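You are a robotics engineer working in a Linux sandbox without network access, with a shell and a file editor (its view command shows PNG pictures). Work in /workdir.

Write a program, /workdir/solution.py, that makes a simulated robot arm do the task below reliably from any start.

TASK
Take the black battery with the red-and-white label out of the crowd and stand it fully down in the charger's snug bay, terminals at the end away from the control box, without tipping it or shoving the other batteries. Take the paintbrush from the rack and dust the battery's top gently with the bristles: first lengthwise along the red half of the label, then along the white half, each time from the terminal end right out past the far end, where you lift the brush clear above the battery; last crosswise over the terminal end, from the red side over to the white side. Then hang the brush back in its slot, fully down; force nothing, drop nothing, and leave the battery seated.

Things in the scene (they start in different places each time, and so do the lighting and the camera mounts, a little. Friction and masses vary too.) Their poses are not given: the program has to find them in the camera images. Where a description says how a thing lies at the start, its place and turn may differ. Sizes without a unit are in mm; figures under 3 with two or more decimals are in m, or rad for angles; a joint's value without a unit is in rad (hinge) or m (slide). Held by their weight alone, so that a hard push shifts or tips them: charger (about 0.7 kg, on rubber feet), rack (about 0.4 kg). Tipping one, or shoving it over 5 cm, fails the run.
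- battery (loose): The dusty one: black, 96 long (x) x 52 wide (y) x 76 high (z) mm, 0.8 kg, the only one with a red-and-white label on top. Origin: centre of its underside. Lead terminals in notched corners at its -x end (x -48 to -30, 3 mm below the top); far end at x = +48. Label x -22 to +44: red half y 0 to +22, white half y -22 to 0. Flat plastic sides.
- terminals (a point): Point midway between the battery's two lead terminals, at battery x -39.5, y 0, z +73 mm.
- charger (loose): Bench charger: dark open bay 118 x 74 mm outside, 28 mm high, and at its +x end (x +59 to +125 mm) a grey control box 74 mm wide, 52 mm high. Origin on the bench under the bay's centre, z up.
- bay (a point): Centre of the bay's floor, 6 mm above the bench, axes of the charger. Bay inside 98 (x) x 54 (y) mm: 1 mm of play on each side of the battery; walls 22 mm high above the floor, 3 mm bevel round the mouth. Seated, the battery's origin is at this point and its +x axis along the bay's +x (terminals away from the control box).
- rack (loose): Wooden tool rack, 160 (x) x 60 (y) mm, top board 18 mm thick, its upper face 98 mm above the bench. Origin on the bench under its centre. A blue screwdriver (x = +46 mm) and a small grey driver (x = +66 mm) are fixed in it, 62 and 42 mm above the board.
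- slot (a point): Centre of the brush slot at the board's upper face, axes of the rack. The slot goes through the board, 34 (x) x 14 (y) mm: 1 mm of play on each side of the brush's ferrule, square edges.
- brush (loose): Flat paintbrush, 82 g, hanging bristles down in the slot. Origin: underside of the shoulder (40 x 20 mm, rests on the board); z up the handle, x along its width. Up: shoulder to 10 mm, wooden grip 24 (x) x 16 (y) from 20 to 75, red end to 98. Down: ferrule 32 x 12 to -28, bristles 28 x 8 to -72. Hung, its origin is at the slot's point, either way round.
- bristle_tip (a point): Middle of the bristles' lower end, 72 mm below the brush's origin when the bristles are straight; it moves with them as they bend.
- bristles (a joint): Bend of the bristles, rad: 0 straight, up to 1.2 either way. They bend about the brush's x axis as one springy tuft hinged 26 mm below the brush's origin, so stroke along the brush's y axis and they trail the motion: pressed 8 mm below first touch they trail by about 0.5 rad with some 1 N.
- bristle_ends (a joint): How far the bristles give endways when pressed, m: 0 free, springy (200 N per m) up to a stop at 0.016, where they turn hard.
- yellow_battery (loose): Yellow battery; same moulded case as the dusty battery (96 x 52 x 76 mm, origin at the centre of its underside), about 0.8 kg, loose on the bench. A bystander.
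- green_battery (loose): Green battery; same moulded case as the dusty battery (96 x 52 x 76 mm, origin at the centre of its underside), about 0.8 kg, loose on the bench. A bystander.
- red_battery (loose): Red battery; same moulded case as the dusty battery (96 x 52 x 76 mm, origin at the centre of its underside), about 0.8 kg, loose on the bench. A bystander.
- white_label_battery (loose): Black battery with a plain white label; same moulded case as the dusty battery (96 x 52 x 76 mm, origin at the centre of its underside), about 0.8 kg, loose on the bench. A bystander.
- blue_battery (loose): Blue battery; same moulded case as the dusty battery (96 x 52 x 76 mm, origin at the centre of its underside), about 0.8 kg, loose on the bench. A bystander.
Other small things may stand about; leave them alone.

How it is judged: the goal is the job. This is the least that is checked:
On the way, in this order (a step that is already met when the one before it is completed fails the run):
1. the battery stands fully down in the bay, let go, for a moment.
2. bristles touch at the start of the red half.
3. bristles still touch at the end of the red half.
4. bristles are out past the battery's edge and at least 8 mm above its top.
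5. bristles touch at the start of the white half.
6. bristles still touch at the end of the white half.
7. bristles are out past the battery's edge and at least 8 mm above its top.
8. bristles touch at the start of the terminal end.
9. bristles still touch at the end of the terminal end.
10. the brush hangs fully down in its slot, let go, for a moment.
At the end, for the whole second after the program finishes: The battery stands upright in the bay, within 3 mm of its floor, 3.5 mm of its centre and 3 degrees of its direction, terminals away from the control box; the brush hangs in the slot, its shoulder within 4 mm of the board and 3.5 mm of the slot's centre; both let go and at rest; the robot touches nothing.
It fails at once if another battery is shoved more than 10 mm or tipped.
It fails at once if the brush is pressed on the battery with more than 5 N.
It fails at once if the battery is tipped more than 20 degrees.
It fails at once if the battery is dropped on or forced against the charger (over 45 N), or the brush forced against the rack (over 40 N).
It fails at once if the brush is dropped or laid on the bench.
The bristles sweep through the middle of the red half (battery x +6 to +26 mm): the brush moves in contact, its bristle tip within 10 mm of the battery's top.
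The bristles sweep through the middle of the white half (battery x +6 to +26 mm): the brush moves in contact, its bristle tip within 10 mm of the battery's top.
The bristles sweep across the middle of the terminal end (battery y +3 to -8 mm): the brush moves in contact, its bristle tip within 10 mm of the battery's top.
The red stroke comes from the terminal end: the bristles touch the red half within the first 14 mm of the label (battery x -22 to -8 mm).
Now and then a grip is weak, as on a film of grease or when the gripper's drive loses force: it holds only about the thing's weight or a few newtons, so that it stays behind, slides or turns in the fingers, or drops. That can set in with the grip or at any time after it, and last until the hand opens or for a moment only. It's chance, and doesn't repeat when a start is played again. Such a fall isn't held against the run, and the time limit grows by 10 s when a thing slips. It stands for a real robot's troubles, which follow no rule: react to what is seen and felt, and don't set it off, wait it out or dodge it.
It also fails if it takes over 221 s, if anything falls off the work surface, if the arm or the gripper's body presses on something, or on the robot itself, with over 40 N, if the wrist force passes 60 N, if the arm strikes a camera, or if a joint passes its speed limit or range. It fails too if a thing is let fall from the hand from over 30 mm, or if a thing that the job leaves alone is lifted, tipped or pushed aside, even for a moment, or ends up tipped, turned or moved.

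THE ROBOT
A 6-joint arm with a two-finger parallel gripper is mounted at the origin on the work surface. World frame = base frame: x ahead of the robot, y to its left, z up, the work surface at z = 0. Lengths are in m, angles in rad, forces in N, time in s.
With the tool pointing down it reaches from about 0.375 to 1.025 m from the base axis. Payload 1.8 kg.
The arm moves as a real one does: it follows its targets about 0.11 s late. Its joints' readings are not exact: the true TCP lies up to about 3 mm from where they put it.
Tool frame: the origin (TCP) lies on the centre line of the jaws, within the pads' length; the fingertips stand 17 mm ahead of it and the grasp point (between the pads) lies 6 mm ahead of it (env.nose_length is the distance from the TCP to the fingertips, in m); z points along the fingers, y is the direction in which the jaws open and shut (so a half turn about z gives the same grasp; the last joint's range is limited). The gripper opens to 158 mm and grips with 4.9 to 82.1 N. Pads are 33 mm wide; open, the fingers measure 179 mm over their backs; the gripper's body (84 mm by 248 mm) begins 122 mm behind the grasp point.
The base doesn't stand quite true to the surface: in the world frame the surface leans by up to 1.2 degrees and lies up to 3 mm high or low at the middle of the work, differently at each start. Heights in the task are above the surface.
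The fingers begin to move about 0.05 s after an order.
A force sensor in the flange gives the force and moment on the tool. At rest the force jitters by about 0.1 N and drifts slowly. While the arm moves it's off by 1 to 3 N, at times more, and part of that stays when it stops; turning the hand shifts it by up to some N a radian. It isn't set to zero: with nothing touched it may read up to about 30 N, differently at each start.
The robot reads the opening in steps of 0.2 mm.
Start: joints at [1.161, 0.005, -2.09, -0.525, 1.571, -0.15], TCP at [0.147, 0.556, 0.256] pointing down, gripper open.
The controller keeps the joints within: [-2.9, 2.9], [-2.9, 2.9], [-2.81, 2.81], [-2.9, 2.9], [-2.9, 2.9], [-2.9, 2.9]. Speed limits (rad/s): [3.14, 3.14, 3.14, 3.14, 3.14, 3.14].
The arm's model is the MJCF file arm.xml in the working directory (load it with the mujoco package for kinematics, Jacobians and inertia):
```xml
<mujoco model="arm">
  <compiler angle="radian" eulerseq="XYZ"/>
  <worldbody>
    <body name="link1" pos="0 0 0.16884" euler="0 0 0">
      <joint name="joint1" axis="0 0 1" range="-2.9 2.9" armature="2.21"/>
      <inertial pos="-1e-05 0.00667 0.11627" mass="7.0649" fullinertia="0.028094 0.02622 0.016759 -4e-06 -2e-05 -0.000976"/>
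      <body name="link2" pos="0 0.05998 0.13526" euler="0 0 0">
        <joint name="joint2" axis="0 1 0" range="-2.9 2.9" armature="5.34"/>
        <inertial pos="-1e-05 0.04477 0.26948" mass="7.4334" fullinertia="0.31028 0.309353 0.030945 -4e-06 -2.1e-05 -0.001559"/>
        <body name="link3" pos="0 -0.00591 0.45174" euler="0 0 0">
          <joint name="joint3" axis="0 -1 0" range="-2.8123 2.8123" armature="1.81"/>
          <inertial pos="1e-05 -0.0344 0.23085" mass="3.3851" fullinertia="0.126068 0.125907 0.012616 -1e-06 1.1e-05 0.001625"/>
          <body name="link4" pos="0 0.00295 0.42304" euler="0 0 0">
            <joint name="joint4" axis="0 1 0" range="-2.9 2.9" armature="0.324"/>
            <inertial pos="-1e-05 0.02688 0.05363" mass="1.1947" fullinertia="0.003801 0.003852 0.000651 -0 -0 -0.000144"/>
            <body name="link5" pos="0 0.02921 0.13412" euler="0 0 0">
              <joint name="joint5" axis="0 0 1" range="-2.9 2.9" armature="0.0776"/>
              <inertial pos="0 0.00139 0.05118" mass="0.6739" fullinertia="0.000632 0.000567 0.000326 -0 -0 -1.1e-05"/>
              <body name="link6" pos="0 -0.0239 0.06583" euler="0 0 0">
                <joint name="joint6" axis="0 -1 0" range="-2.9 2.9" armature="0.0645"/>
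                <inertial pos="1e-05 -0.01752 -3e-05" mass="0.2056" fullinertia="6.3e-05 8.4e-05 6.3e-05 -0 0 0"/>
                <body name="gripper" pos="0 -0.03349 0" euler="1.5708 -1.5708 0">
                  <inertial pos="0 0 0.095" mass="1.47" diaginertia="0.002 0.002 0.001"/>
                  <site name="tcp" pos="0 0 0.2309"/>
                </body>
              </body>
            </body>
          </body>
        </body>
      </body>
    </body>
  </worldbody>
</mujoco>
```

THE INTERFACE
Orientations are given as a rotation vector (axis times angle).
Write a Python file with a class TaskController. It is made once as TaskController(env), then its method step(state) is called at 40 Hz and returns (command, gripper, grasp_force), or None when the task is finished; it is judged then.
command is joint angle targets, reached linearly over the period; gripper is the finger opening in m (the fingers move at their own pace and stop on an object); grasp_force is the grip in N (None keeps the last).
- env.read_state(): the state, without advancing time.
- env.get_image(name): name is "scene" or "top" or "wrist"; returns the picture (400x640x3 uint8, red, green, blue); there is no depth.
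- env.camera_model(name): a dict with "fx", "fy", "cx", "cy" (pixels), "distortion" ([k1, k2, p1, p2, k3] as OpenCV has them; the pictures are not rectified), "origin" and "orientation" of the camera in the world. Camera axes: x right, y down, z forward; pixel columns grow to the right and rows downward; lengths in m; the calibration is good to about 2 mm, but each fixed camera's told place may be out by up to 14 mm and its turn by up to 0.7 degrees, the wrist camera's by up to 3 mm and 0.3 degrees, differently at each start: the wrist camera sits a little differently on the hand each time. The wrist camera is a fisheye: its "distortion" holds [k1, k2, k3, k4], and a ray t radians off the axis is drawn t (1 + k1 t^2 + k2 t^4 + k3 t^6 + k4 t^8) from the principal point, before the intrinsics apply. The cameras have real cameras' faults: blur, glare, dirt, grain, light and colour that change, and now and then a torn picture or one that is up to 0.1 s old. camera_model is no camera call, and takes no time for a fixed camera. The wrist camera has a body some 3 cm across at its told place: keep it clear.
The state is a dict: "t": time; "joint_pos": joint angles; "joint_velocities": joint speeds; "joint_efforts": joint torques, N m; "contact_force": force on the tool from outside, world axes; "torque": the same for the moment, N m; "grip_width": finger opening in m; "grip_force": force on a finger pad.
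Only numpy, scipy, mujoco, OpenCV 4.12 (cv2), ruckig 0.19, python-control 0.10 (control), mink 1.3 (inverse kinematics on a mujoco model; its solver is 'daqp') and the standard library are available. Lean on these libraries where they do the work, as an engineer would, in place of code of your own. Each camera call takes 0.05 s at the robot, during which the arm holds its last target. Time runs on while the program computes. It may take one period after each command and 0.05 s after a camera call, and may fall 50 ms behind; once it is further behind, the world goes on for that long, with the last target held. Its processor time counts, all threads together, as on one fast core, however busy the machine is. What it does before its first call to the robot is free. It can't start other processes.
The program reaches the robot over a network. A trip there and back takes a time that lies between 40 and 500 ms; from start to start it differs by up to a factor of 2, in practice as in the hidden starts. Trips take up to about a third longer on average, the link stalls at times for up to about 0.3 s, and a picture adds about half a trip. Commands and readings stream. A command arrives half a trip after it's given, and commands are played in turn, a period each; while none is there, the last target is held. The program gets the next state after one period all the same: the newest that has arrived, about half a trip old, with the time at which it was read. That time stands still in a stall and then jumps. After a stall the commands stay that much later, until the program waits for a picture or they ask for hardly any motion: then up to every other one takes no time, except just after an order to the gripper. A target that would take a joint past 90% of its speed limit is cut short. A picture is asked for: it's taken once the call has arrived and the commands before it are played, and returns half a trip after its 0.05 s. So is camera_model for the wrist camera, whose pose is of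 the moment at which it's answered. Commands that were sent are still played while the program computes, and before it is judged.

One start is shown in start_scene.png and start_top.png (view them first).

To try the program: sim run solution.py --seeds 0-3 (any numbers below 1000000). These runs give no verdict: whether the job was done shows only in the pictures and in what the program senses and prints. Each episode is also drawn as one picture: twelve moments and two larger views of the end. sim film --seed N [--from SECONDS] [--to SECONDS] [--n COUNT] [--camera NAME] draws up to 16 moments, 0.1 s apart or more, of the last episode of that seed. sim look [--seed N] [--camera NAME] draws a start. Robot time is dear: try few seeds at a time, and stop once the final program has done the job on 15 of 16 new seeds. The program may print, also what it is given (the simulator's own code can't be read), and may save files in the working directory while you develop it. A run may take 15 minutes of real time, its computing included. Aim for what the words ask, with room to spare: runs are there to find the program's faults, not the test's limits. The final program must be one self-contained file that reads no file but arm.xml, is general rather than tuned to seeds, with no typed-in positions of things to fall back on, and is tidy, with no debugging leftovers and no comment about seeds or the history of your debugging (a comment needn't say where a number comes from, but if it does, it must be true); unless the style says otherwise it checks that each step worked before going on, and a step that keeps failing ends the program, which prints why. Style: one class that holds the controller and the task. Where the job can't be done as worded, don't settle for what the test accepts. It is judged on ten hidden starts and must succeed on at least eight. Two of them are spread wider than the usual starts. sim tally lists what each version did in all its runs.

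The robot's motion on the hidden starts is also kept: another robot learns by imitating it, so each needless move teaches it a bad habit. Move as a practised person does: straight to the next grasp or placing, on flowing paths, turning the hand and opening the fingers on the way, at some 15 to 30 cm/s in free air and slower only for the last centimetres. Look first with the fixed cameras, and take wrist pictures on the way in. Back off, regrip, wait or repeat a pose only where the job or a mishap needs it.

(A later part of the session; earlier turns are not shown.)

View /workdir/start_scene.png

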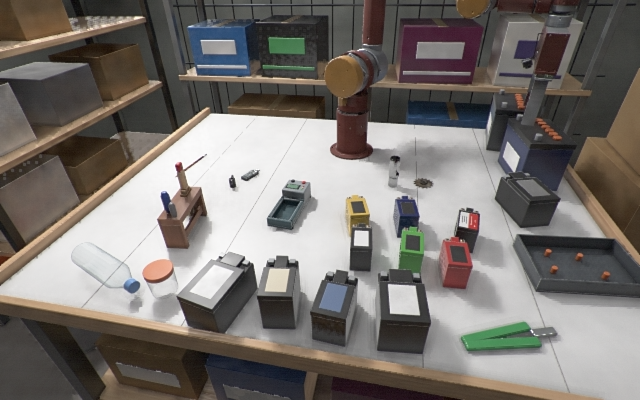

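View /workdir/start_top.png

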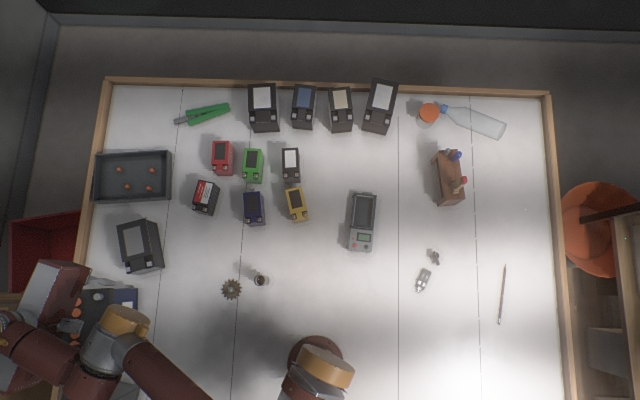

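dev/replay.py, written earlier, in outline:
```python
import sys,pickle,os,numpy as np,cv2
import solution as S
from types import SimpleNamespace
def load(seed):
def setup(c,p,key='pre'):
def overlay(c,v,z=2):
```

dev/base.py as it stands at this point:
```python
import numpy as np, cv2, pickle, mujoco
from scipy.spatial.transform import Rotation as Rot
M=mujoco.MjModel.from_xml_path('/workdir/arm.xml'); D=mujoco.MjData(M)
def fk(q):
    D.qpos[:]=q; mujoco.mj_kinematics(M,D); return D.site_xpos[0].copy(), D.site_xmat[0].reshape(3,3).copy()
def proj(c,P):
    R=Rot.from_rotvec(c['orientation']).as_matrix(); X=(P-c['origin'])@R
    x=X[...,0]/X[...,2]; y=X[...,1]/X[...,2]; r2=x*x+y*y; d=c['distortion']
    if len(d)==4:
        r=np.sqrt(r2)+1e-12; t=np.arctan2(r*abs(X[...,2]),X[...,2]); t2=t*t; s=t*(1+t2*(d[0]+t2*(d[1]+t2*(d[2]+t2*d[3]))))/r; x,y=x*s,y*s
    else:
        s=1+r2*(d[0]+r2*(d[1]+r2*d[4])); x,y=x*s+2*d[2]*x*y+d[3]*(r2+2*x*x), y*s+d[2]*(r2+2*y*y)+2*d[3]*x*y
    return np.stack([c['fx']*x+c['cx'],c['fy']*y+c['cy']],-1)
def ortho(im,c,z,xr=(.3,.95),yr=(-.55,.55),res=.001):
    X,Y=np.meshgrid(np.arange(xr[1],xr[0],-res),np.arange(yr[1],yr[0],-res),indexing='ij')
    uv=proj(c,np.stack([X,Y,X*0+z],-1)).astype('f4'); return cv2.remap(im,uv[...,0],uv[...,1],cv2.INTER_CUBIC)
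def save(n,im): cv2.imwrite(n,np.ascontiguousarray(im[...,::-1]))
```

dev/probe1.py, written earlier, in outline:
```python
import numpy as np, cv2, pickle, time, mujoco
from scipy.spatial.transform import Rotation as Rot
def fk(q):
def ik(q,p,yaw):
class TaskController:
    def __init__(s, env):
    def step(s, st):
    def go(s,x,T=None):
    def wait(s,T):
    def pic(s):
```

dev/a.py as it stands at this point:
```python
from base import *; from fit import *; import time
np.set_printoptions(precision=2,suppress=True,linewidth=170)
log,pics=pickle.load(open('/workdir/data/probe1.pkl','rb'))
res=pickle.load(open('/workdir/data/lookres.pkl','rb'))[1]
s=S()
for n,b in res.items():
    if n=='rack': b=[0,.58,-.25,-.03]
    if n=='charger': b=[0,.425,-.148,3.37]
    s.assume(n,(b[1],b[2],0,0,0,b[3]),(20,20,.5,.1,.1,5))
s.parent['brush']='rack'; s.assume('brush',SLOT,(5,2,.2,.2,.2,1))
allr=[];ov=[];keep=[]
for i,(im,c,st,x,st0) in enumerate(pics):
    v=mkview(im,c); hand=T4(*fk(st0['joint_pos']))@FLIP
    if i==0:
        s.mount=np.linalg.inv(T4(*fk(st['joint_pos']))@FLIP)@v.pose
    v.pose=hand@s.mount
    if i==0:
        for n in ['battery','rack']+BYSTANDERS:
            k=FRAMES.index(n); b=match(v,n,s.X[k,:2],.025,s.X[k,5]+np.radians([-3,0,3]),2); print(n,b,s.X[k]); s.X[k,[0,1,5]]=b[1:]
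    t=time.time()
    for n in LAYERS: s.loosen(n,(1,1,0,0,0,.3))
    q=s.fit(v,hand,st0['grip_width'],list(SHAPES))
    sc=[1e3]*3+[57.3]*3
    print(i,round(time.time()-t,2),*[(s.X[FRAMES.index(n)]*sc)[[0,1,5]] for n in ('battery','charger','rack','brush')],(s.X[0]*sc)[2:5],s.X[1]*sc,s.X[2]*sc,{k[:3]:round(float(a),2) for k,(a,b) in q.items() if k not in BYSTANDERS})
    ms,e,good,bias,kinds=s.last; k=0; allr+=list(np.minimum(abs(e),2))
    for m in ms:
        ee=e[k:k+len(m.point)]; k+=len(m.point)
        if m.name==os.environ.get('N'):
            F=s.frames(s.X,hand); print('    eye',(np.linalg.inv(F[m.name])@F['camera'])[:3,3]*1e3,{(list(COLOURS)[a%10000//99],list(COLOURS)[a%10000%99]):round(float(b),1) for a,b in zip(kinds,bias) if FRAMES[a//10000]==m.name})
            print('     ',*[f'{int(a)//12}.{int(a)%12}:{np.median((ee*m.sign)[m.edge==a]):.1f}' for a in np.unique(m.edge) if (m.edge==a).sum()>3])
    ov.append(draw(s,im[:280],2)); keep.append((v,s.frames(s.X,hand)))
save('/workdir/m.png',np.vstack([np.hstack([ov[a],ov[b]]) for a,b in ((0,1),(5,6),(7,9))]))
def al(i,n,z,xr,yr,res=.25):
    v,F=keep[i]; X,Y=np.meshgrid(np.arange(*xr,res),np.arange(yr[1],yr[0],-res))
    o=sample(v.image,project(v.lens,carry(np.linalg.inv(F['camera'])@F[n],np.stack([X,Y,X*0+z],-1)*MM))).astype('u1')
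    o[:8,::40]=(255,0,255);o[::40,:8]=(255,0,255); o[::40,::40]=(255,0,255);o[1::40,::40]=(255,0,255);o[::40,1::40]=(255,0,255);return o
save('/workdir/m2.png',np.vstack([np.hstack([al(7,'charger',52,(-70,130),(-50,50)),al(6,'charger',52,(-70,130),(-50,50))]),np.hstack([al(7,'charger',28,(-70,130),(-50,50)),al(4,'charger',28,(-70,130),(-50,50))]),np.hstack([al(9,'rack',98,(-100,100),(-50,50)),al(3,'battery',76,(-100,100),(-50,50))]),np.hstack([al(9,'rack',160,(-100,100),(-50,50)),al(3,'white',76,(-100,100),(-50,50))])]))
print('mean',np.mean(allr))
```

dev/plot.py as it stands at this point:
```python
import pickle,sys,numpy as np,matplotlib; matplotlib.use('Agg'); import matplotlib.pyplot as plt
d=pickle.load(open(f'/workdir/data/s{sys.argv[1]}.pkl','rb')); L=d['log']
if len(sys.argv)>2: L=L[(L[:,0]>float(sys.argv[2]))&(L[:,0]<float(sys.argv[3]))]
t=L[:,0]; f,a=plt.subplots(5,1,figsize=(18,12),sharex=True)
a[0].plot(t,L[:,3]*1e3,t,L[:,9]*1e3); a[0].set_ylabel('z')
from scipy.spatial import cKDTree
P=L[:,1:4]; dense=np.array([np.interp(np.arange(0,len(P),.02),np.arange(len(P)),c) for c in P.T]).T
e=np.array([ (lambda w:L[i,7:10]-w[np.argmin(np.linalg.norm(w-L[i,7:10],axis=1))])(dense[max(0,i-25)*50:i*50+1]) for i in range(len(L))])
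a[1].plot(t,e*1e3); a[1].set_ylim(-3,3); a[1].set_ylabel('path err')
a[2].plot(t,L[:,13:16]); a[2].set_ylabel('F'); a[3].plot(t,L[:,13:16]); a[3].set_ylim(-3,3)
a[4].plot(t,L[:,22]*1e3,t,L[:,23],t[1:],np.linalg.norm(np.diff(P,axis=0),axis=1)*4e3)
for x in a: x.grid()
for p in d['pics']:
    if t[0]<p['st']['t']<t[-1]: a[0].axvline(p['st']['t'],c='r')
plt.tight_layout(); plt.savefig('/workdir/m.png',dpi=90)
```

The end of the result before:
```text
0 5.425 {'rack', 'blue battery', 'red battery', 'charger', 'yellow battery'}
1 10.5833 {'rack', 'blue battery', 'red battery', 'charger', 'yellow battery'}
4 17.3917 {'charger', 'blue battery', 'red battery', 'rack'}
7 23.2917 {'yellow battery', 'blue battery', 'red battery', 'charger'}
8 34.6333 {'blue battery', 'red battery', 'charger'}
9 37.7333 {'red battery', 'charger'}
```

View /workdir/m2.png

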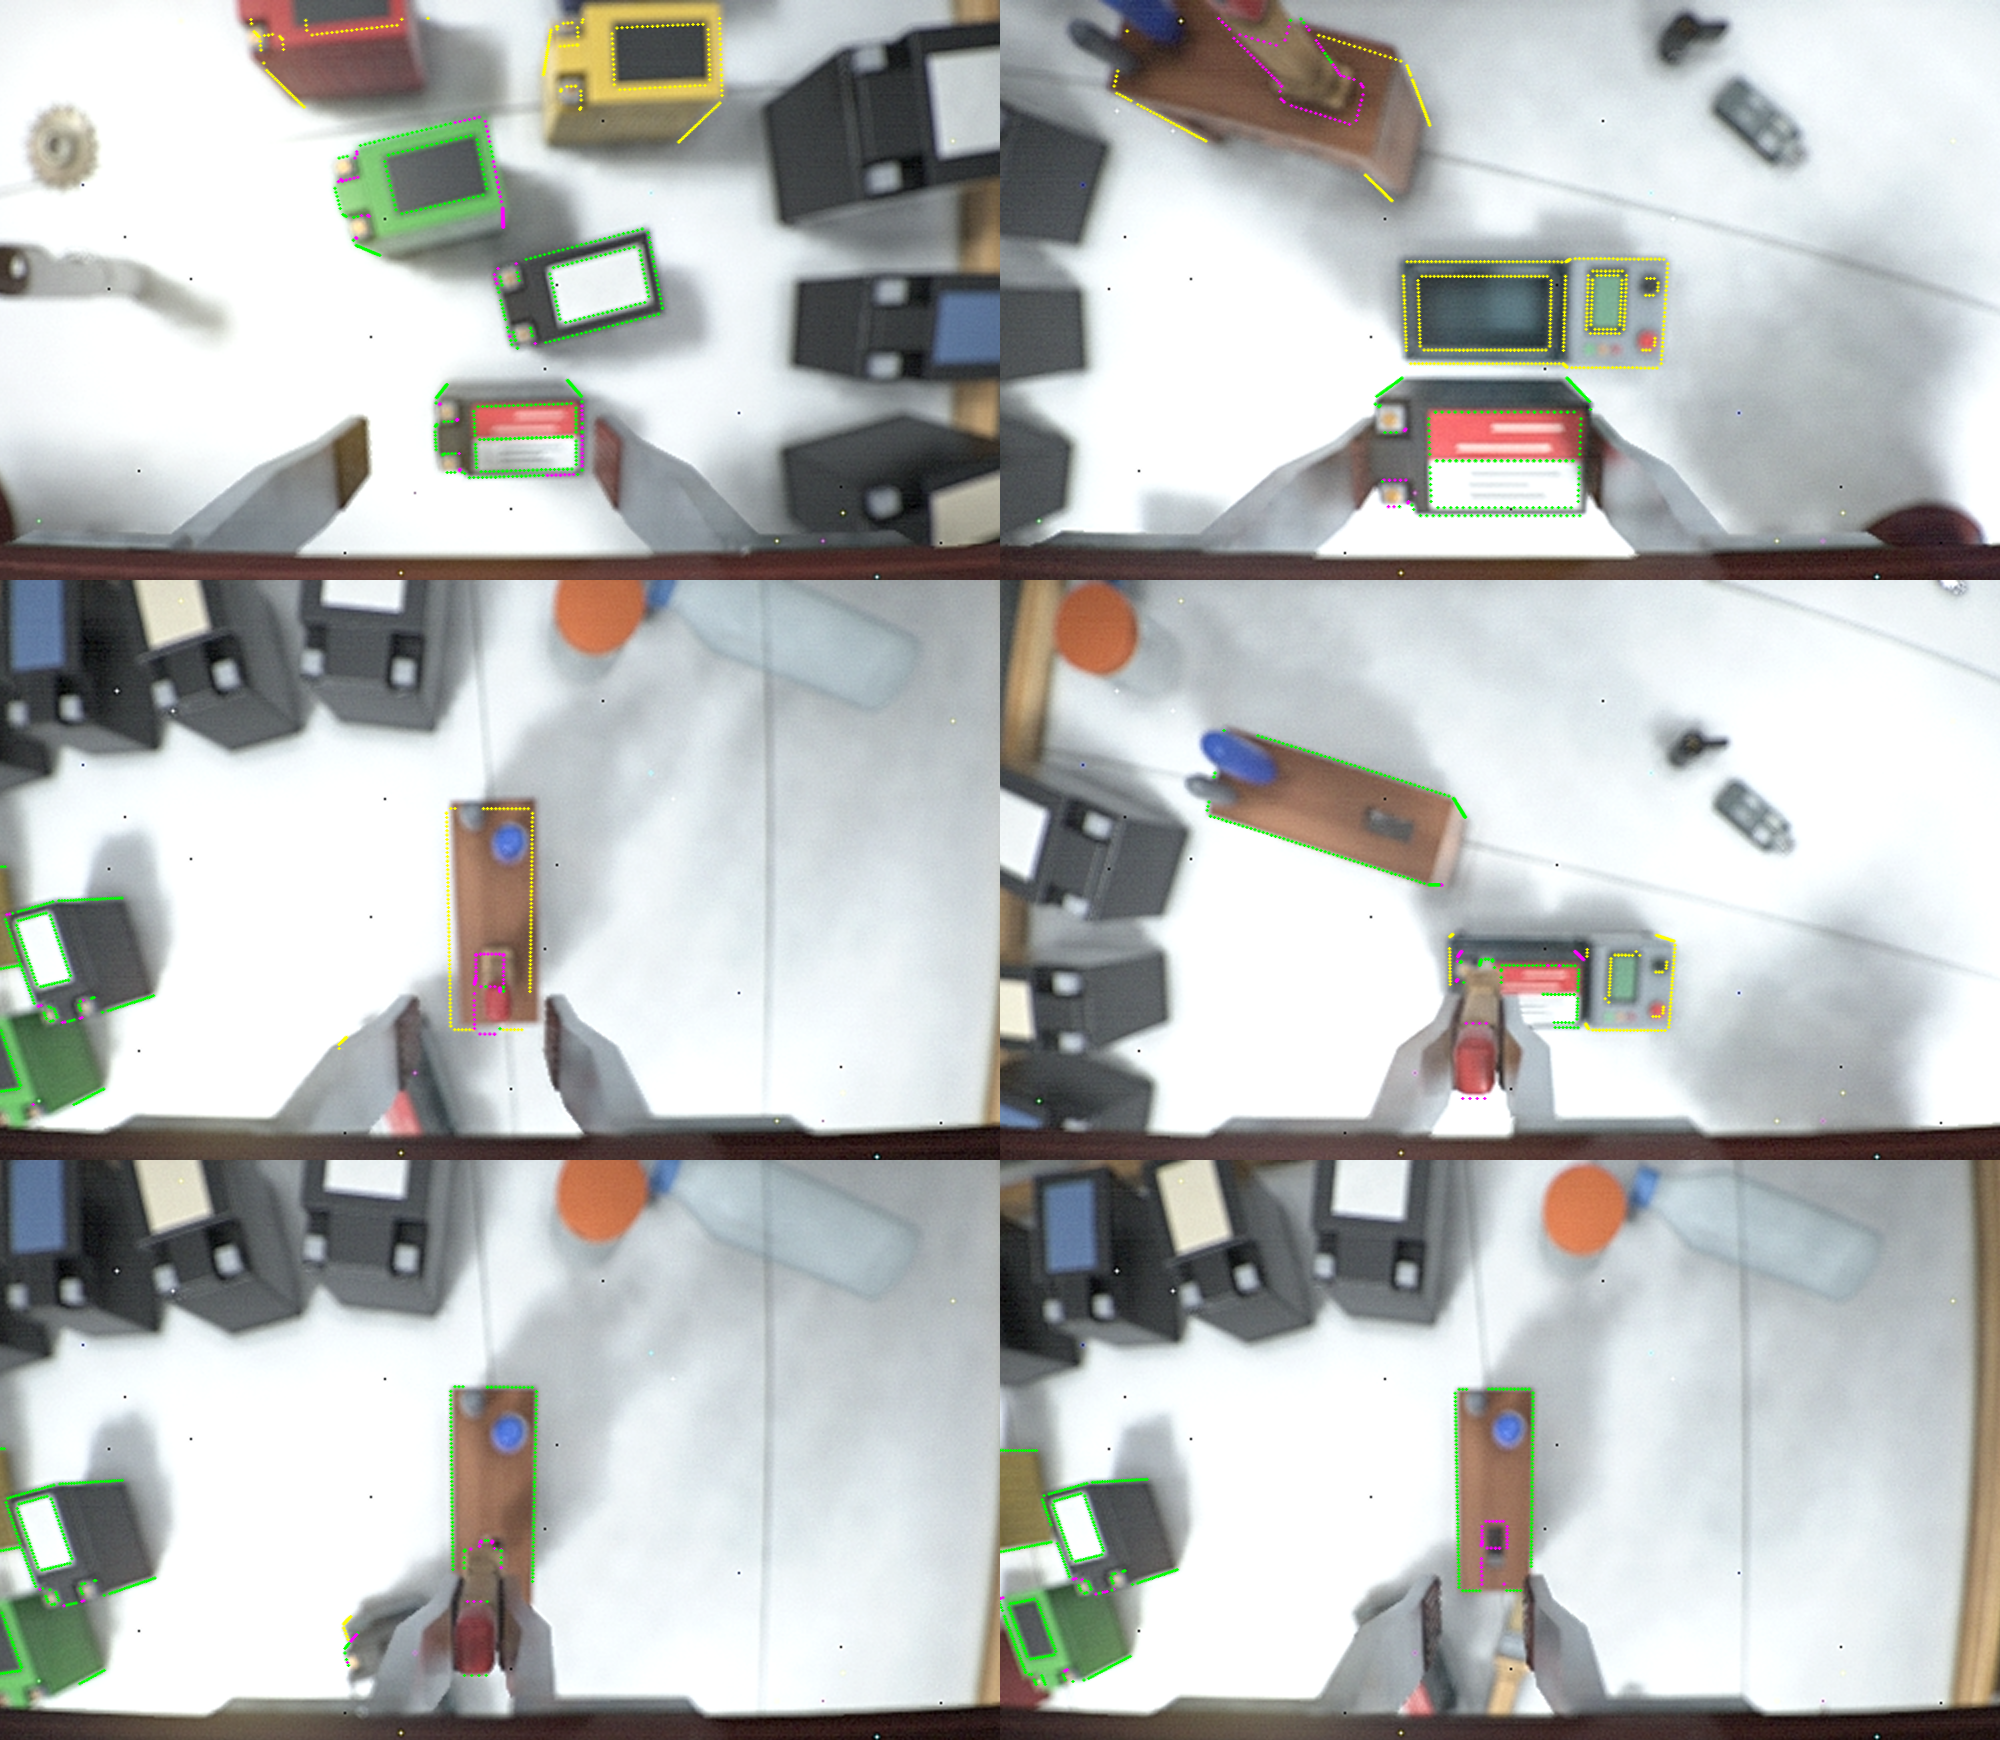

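```bash
cd /workdir; cat > dev/d.py <<'E'
from replay import *
d,c=load(1)
for i,n in ((1,'charger'),(5,'rack'),(7,'rack')):
    v=setup(c,d['pics'][i]); F=c.frames(); v.from_bench=np.linalg.inv(F['camera'])@F['bench']; p=c.local(n)
    print(n,p,S.match(v,n,p[:2],.024,p[5]+np.array([-3,0,3])*S.DEG,2))
    full=S.LAYERS[n]
    for l in full:
        S.LAYERS[n]=[l]; S.templates.cache_clear(); print('   ',l,S.match(v,n,p[:2],.024,p[5]+np.array([-3,0,3])*S.DEG,2))
    S.LAYERS[n]=full; S.templates.cache_clear()
    c.arrange(F,c.width); z,x0,x1,y0,y1,_=full[0]
    import itertools
    P=S.carry(F[n],np.array(list(itertools.product(np.linspace(x0,x1,5),np.linspace(y0,y1,3),[z])))*1e-3); e=F['camera'][:3,3]
    print(c.cast(e,P)[1]-np.linalg.norm(P-e,axis=1),c.width)
E
python dev/d.py
cat > dev/sysid.py <<'E'
from base import *
import sys; sys.path.insert(0,'/workdir/dev')
import os; os.chdir('/workdir')
from probe1 import ik
import matplotlib; matplotlib.use('Agg'); import matplotlib.pyplot as plt
np.set_printoptions(precision=3,suppress=True,linewidth=170)
log,pics=pickle.load(open('/workdir/data/probe1.pkl','rb'))
q=log[0][0]['joint_pos']; Q=[]
for st,x,w,f in log: q=ik(q,x[:3],x[3]); Q.append(q)
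Q=np.array(Q); t=np.array([l[0]['t'] for l in log]); q=np.array([l[0]['joint_pos'] for l in log]); v=np.array([l[0]['joint_velocities'] for l in log]); tau=np.array([l[0]['joint_efforts'] for l in log])
G=[]
for a,b in zip(q,v): D.qpos[:]=a; D.qvel[:]=b; mujoco.mj_forward(M,D); G.append(D.qfrc_bias.copy())
G=np.array(G)
f,a=plt.subplots(6,2,figsize=(20,14),sharex=True)
for j in range(6):
    best=min((np.std(np.interp(t-d,t,Q[:,j])-q[:,j]),d) for d in np.arange(.15,.4,.005)); print(j,best)
    a[j,0].plot(t,1e3*(np.interp(t-.265,t,Q[:,j])-q[:,j]),t,v[:,j]*10); a[j,0].set_ylim(-10,10); a[j,1].plot(t,tau[:,j]-G[:,j],t,v[:,j]*10); a[j,0].grid(); a[j,1].grid()
a[0,0].set_xlim(0,20)
plt.tight_layout(); plt.savefig('/workdir/m.png',dpi=90)
E
python dev/sysid.py
```

View /workdir/m.png

```text
charger [ 0.43 -0.15  0.    0.    0.    3.39] [array([ 0.84,  0.43, -0.15,  3.39])]
    (28, -68, 52, -48, 48, [0, 1, 2]) [array([ 0.89,  0.43, -0.15,  3.39])]
    (52, 56, 128, -36, 36, [0, 1, 2]) [array([ 0.83,  0.42, -0.15,  3.39])]
[ 9.63  9.63  9.63 -0.08  0.    9.64 -0.08  0.    9.64 -0.08  0.    9.64 -0.08 -0.    9.64] 0.095976
rack [ 0.58 -0.24  0.    0.    0.   -0.07] [array([ 0.84,  0.59, -0.25, -0.07])]
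    (98, -84, 84, -42, 42, [0, 1, 2]) [array([ 0.85,  0.59, -0.25, -0.02])]
    (148, 22, 70, -33, 15, [2]) [array([ 0.9 ,  0.58, -0.25, -0.02])]
    (188, -66, -18, -24, 24, [1]) [array([ 0.81,  0.59, -0.25, -0.07])]
[-0.2   9.64 -0.16  9.64 -0.06  9.64  9.65  0.    9.65  9.65 -0.06  9.65  9.65  9.65  9.64] 0.039928000000000005
rack [ 0.58 -0.24  0.    0.    0.   -0.07] [array([ 0.53,  0.59, -0.25, -0.02])]
    (98, -84, 84, -42, 42, [0, 1, 2]) [array([ 0.69,  0.59, -0.24, -0.07])]
    (148, 22, 70, -33, 15, [2]) [array([ 0.71,  0.59, -0.24, -0.12])]
    (188, -66, -18, -24, 24, [1]) [array([ 0.52,  0.55, -0.25, -0.12])]
[ 9.66  0.04  9.66  9.65  0.    9.65  9.64  0.    9.64  9.62 -0.01  9.63  9.6   9.61  9.61] 0.015872
0 (np.float64(0.0039400306787500785), np.float64(0.28500000000000014))
1 (np.float64(0.0031467584915213765), np.float64(0.28500000000000014))
2 (np.float64(0.003976053207081759), np.float64(0.29000000000000015))
3 (np.float64(0.00497091097217241), np.float64(0.28500000000000014))
4 (np.float64(0.0004977335200215275), np.float64(0.15))
5 (np.float64(0.0054271437263806715), np.float64(0.28000000000000014))
```

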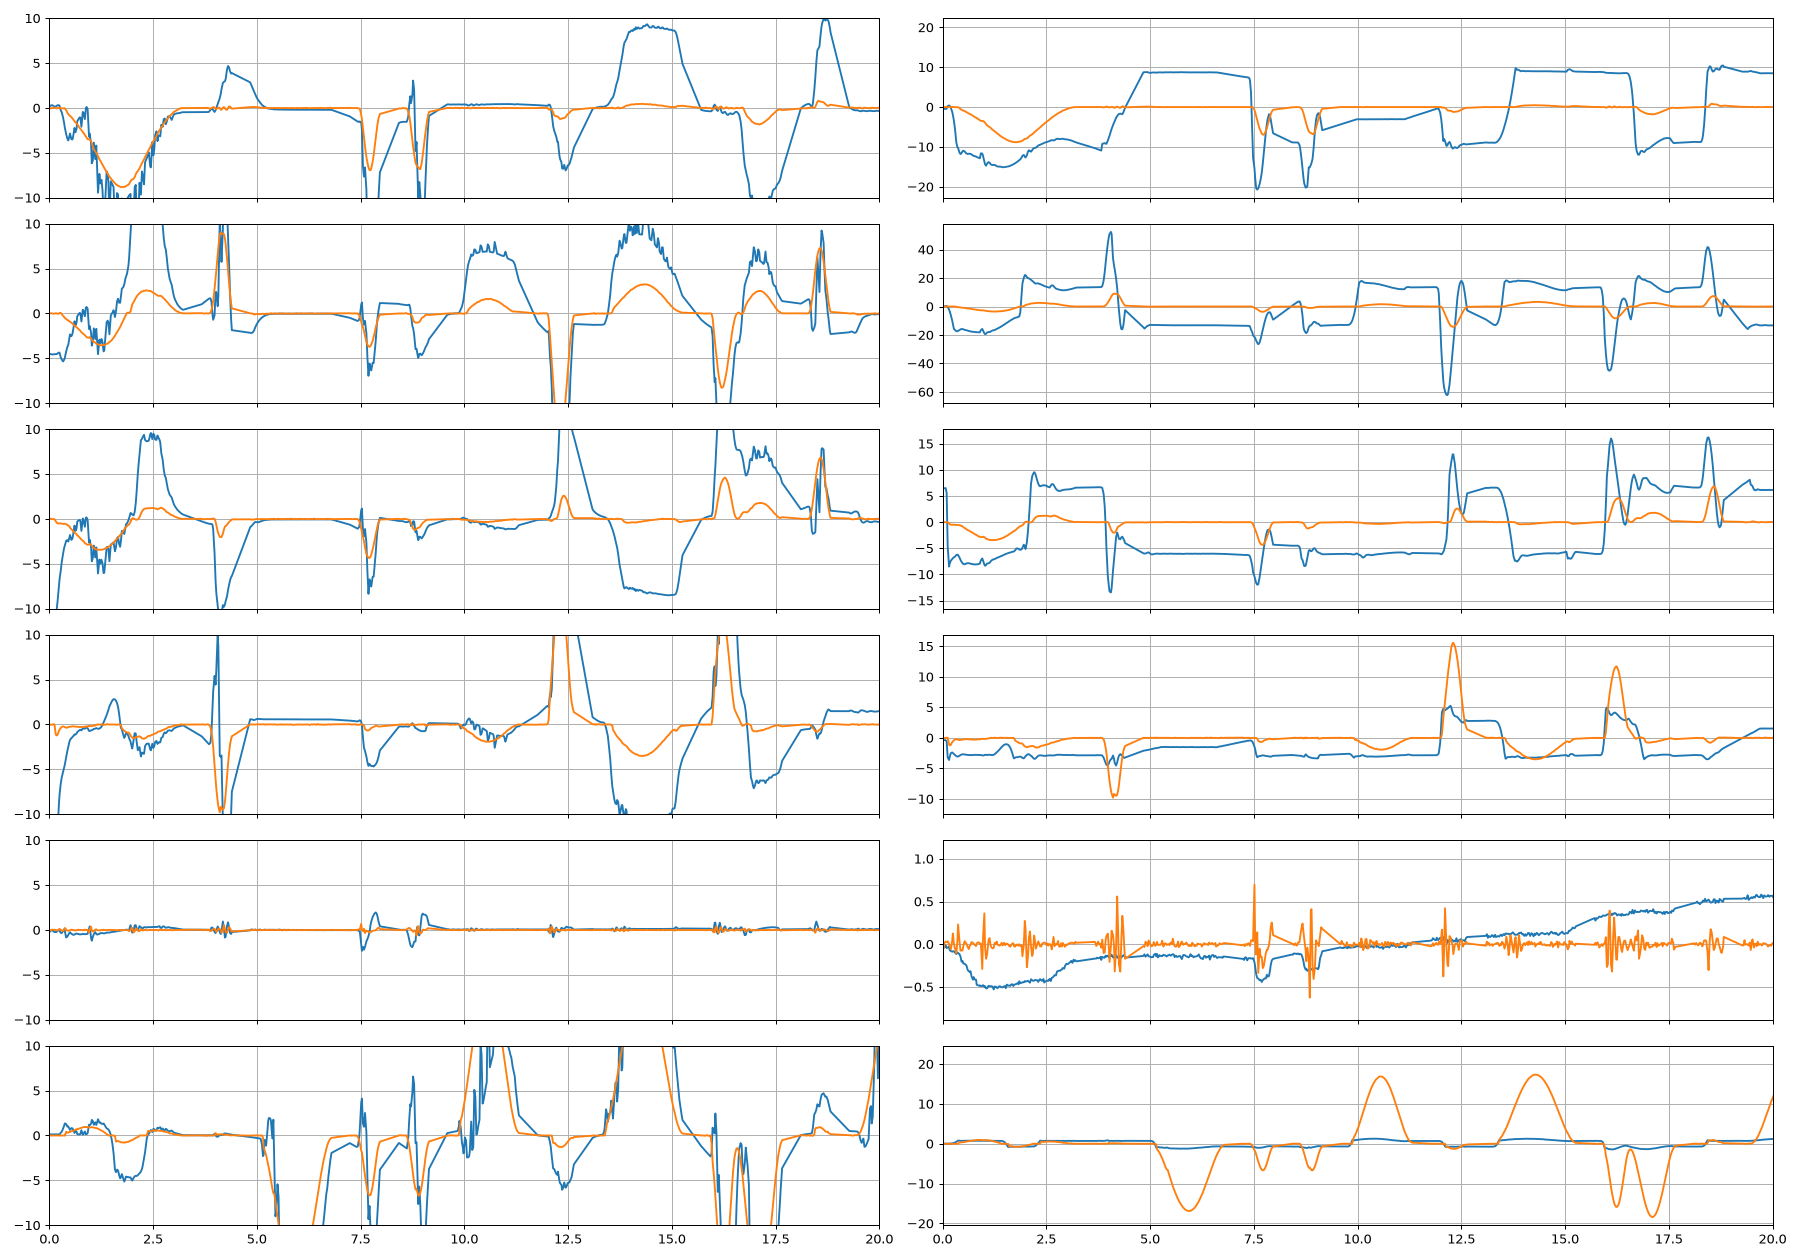

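```bash
cd /workdir; cat > dev/probe2.py <<'E'
import sys,pickle; sys.path.insert(0,'/workdir')
import numpy as np, solution as S
class TaskController(S.TaskController):
    def __init__(s,env): super().__init__(env); s.log=[]
    def job(s):
        T=lambda x,y,z,a=0.:S.shift(x,y,z,a)
        yield from s.move((T(.45,.2,.28,.5),.28,0)); yield from s.wait(1.)
        x,y,z=.45,.2,.28; sg=1
        for v in (.005,.01,.02,.04,.08,.16):
            for k in range(2):
                d=sg*min(v*1.5,.12); x+=.3*d; y-=.6*d; z+=.74*d; sg=-sg
                yield from s.move((T(x,y,z,.5),v,0)); yield from s.wait(.7 if k else .1)
    def step(s,st):
        r=super().step(st)
        if r is None: pickle.dump(s.log,open('/workdir/data/probe2.pkl','wb'))
        else: s.log.append((st,np.array(r[0])))
        return r
E
sim run dev/probe2.py --seeds 2
cat > dev/sysid.py <<'E'
from base import *
import matplotlib; matplotlib.use('Agg'); import matplotlib.pyplot as plt
from scipy.optimize import least_squares
np.set_printoptions(precision=3,suppress=True,linewidth=170)
log=pickle.load(open('/workdir/data/probe2.pkl','rb'))
Q=np.array([l[1] for l in log]); t=np.array([l[0]['t'] for l in log]); q=np.array([l[0]['joint_pos'] for l in log]); v=np.array([l[0]['joint_velocities'] for l in log]); tau=np.array([l[0]['joint_efforts'] for l in log])
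tc=np.arange(len(t))*.025; print(t[-1],tc[-1],np.diff(t).max())
G=[]
for a,b in zip(q,v): D.qpos[:]=a; D.qvel[:]=b; mujoco.mj_forward(M,D); G.append(D.qfrc_bias.copy())
G=np.array(G)
f,a=plt.subplots(4,2,figsize=(20,14),sharex=True)
ds=np.arange(0,.6,.002); d=ds[np.argmin([sum(np.std(np.interp(t-d,tc,Q[:,j])-q[:,j]) for j in range(4)) for d in ds])]-.012; print(d)
for j in range(4):
    a[j,0].plot(t,1e3*(np.interp(t-d,tc,Q[:,j])-q[:,j]),t,np.interp(t-d,tc,np.gradient(Q[:,j]))*40*30); a[j,0].set_ylim(-12,12); a[j,1].plot(t,tau[:,j]-G[:,j],t,v[:,j]*30); a[j,0].grid(); a[j,1].grid()
plt.tight_layout(); plt.savefig('/workdir/m.png',dpi=90)
E
python dev/sysid.py
```

View /workdir/m.png

```text
seed 2: ran (28.01 s)
  peaks (forces smoothed over 0.04 s; joint_speed as a share of its limit): {'wrist_N': 2.52, 'joint_speed': 0.19}
seed 2 drawn, picture: /workdir/pics/film_5_2.png
1 run
26.525 26.6 0.1916000000000011
0.21
```

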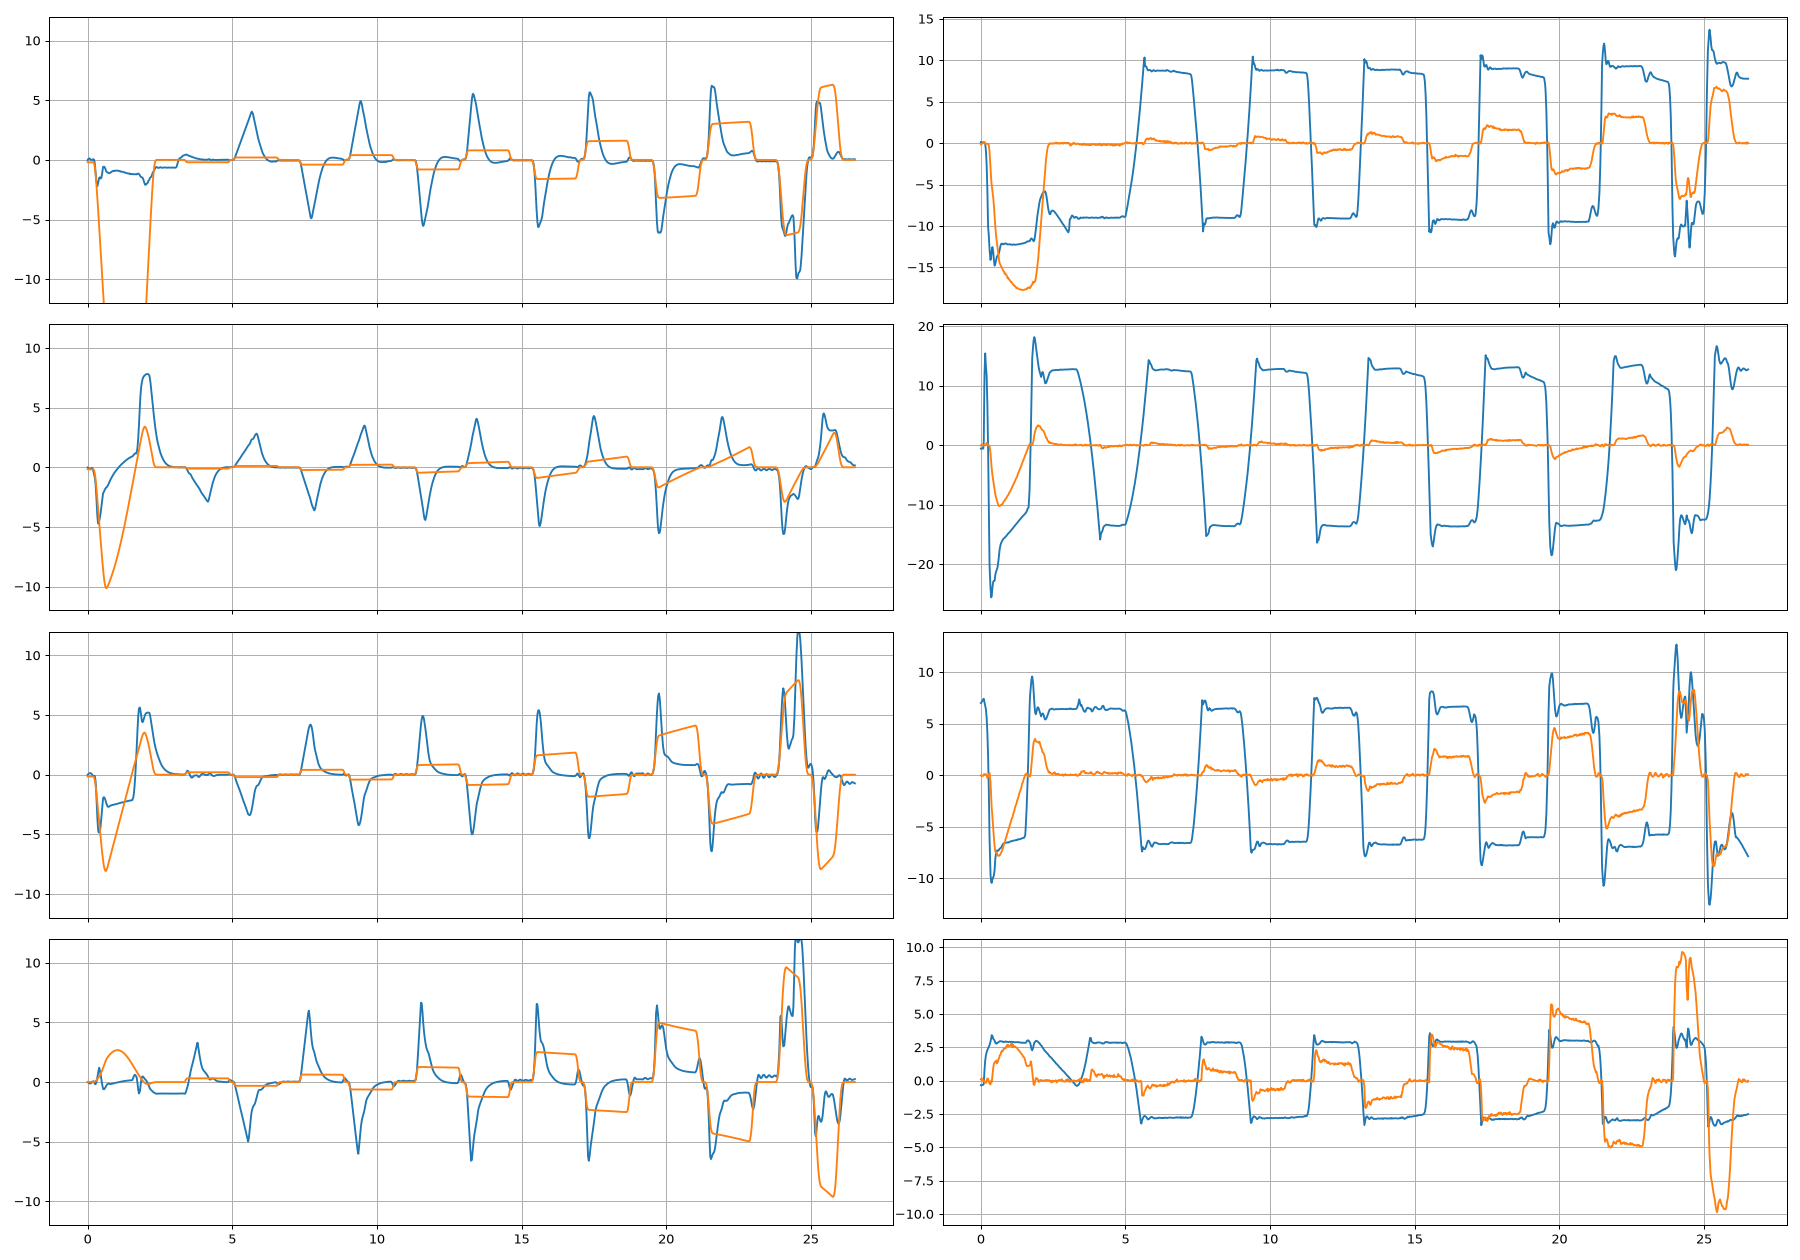

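```bash
cd /workdir; cat > dev/d.py <<'E'
from replay import *
d,c=load(1); o=[]
for i in (7,8):
    p=d['pics'][i]; v=setup(c,p,'post'); 
    o.append(cv2.resize(p['im'][170:270,270:345],None,fx=8,fy=8,interpolation=cv2.INTER_CUBIC)); o.append(overlay(c,v,8)[170*8:270*8,270*8:345*8])
r=[]
for i in (7,9):
    v=setup(c,d['pics'][i],'post'); F=c.frames(); X,Y=np.meshgrid(np.arange(-100,100,1/6),np.arange(35,-35,-1/6))
    a=S.sample(v.image,S.project(v.lens,S.carry(np.linalg.inv(F['camera'])@F['rack'],np.stack([X,Y,X*0+98],-1)*1e-3))).astype('u1')[:420,:1200]; a[::30,::60]=a[1::30,::60]=a[::30,1::60]=a[1::30,1::60]=(0,255,255); r.append(a)
cv2.imwrite('m.png',np.vstack([np.hstack(o),np.hstack(r)])[...,::-1])
E
python dev/d.py
```

View /workdir/m.png

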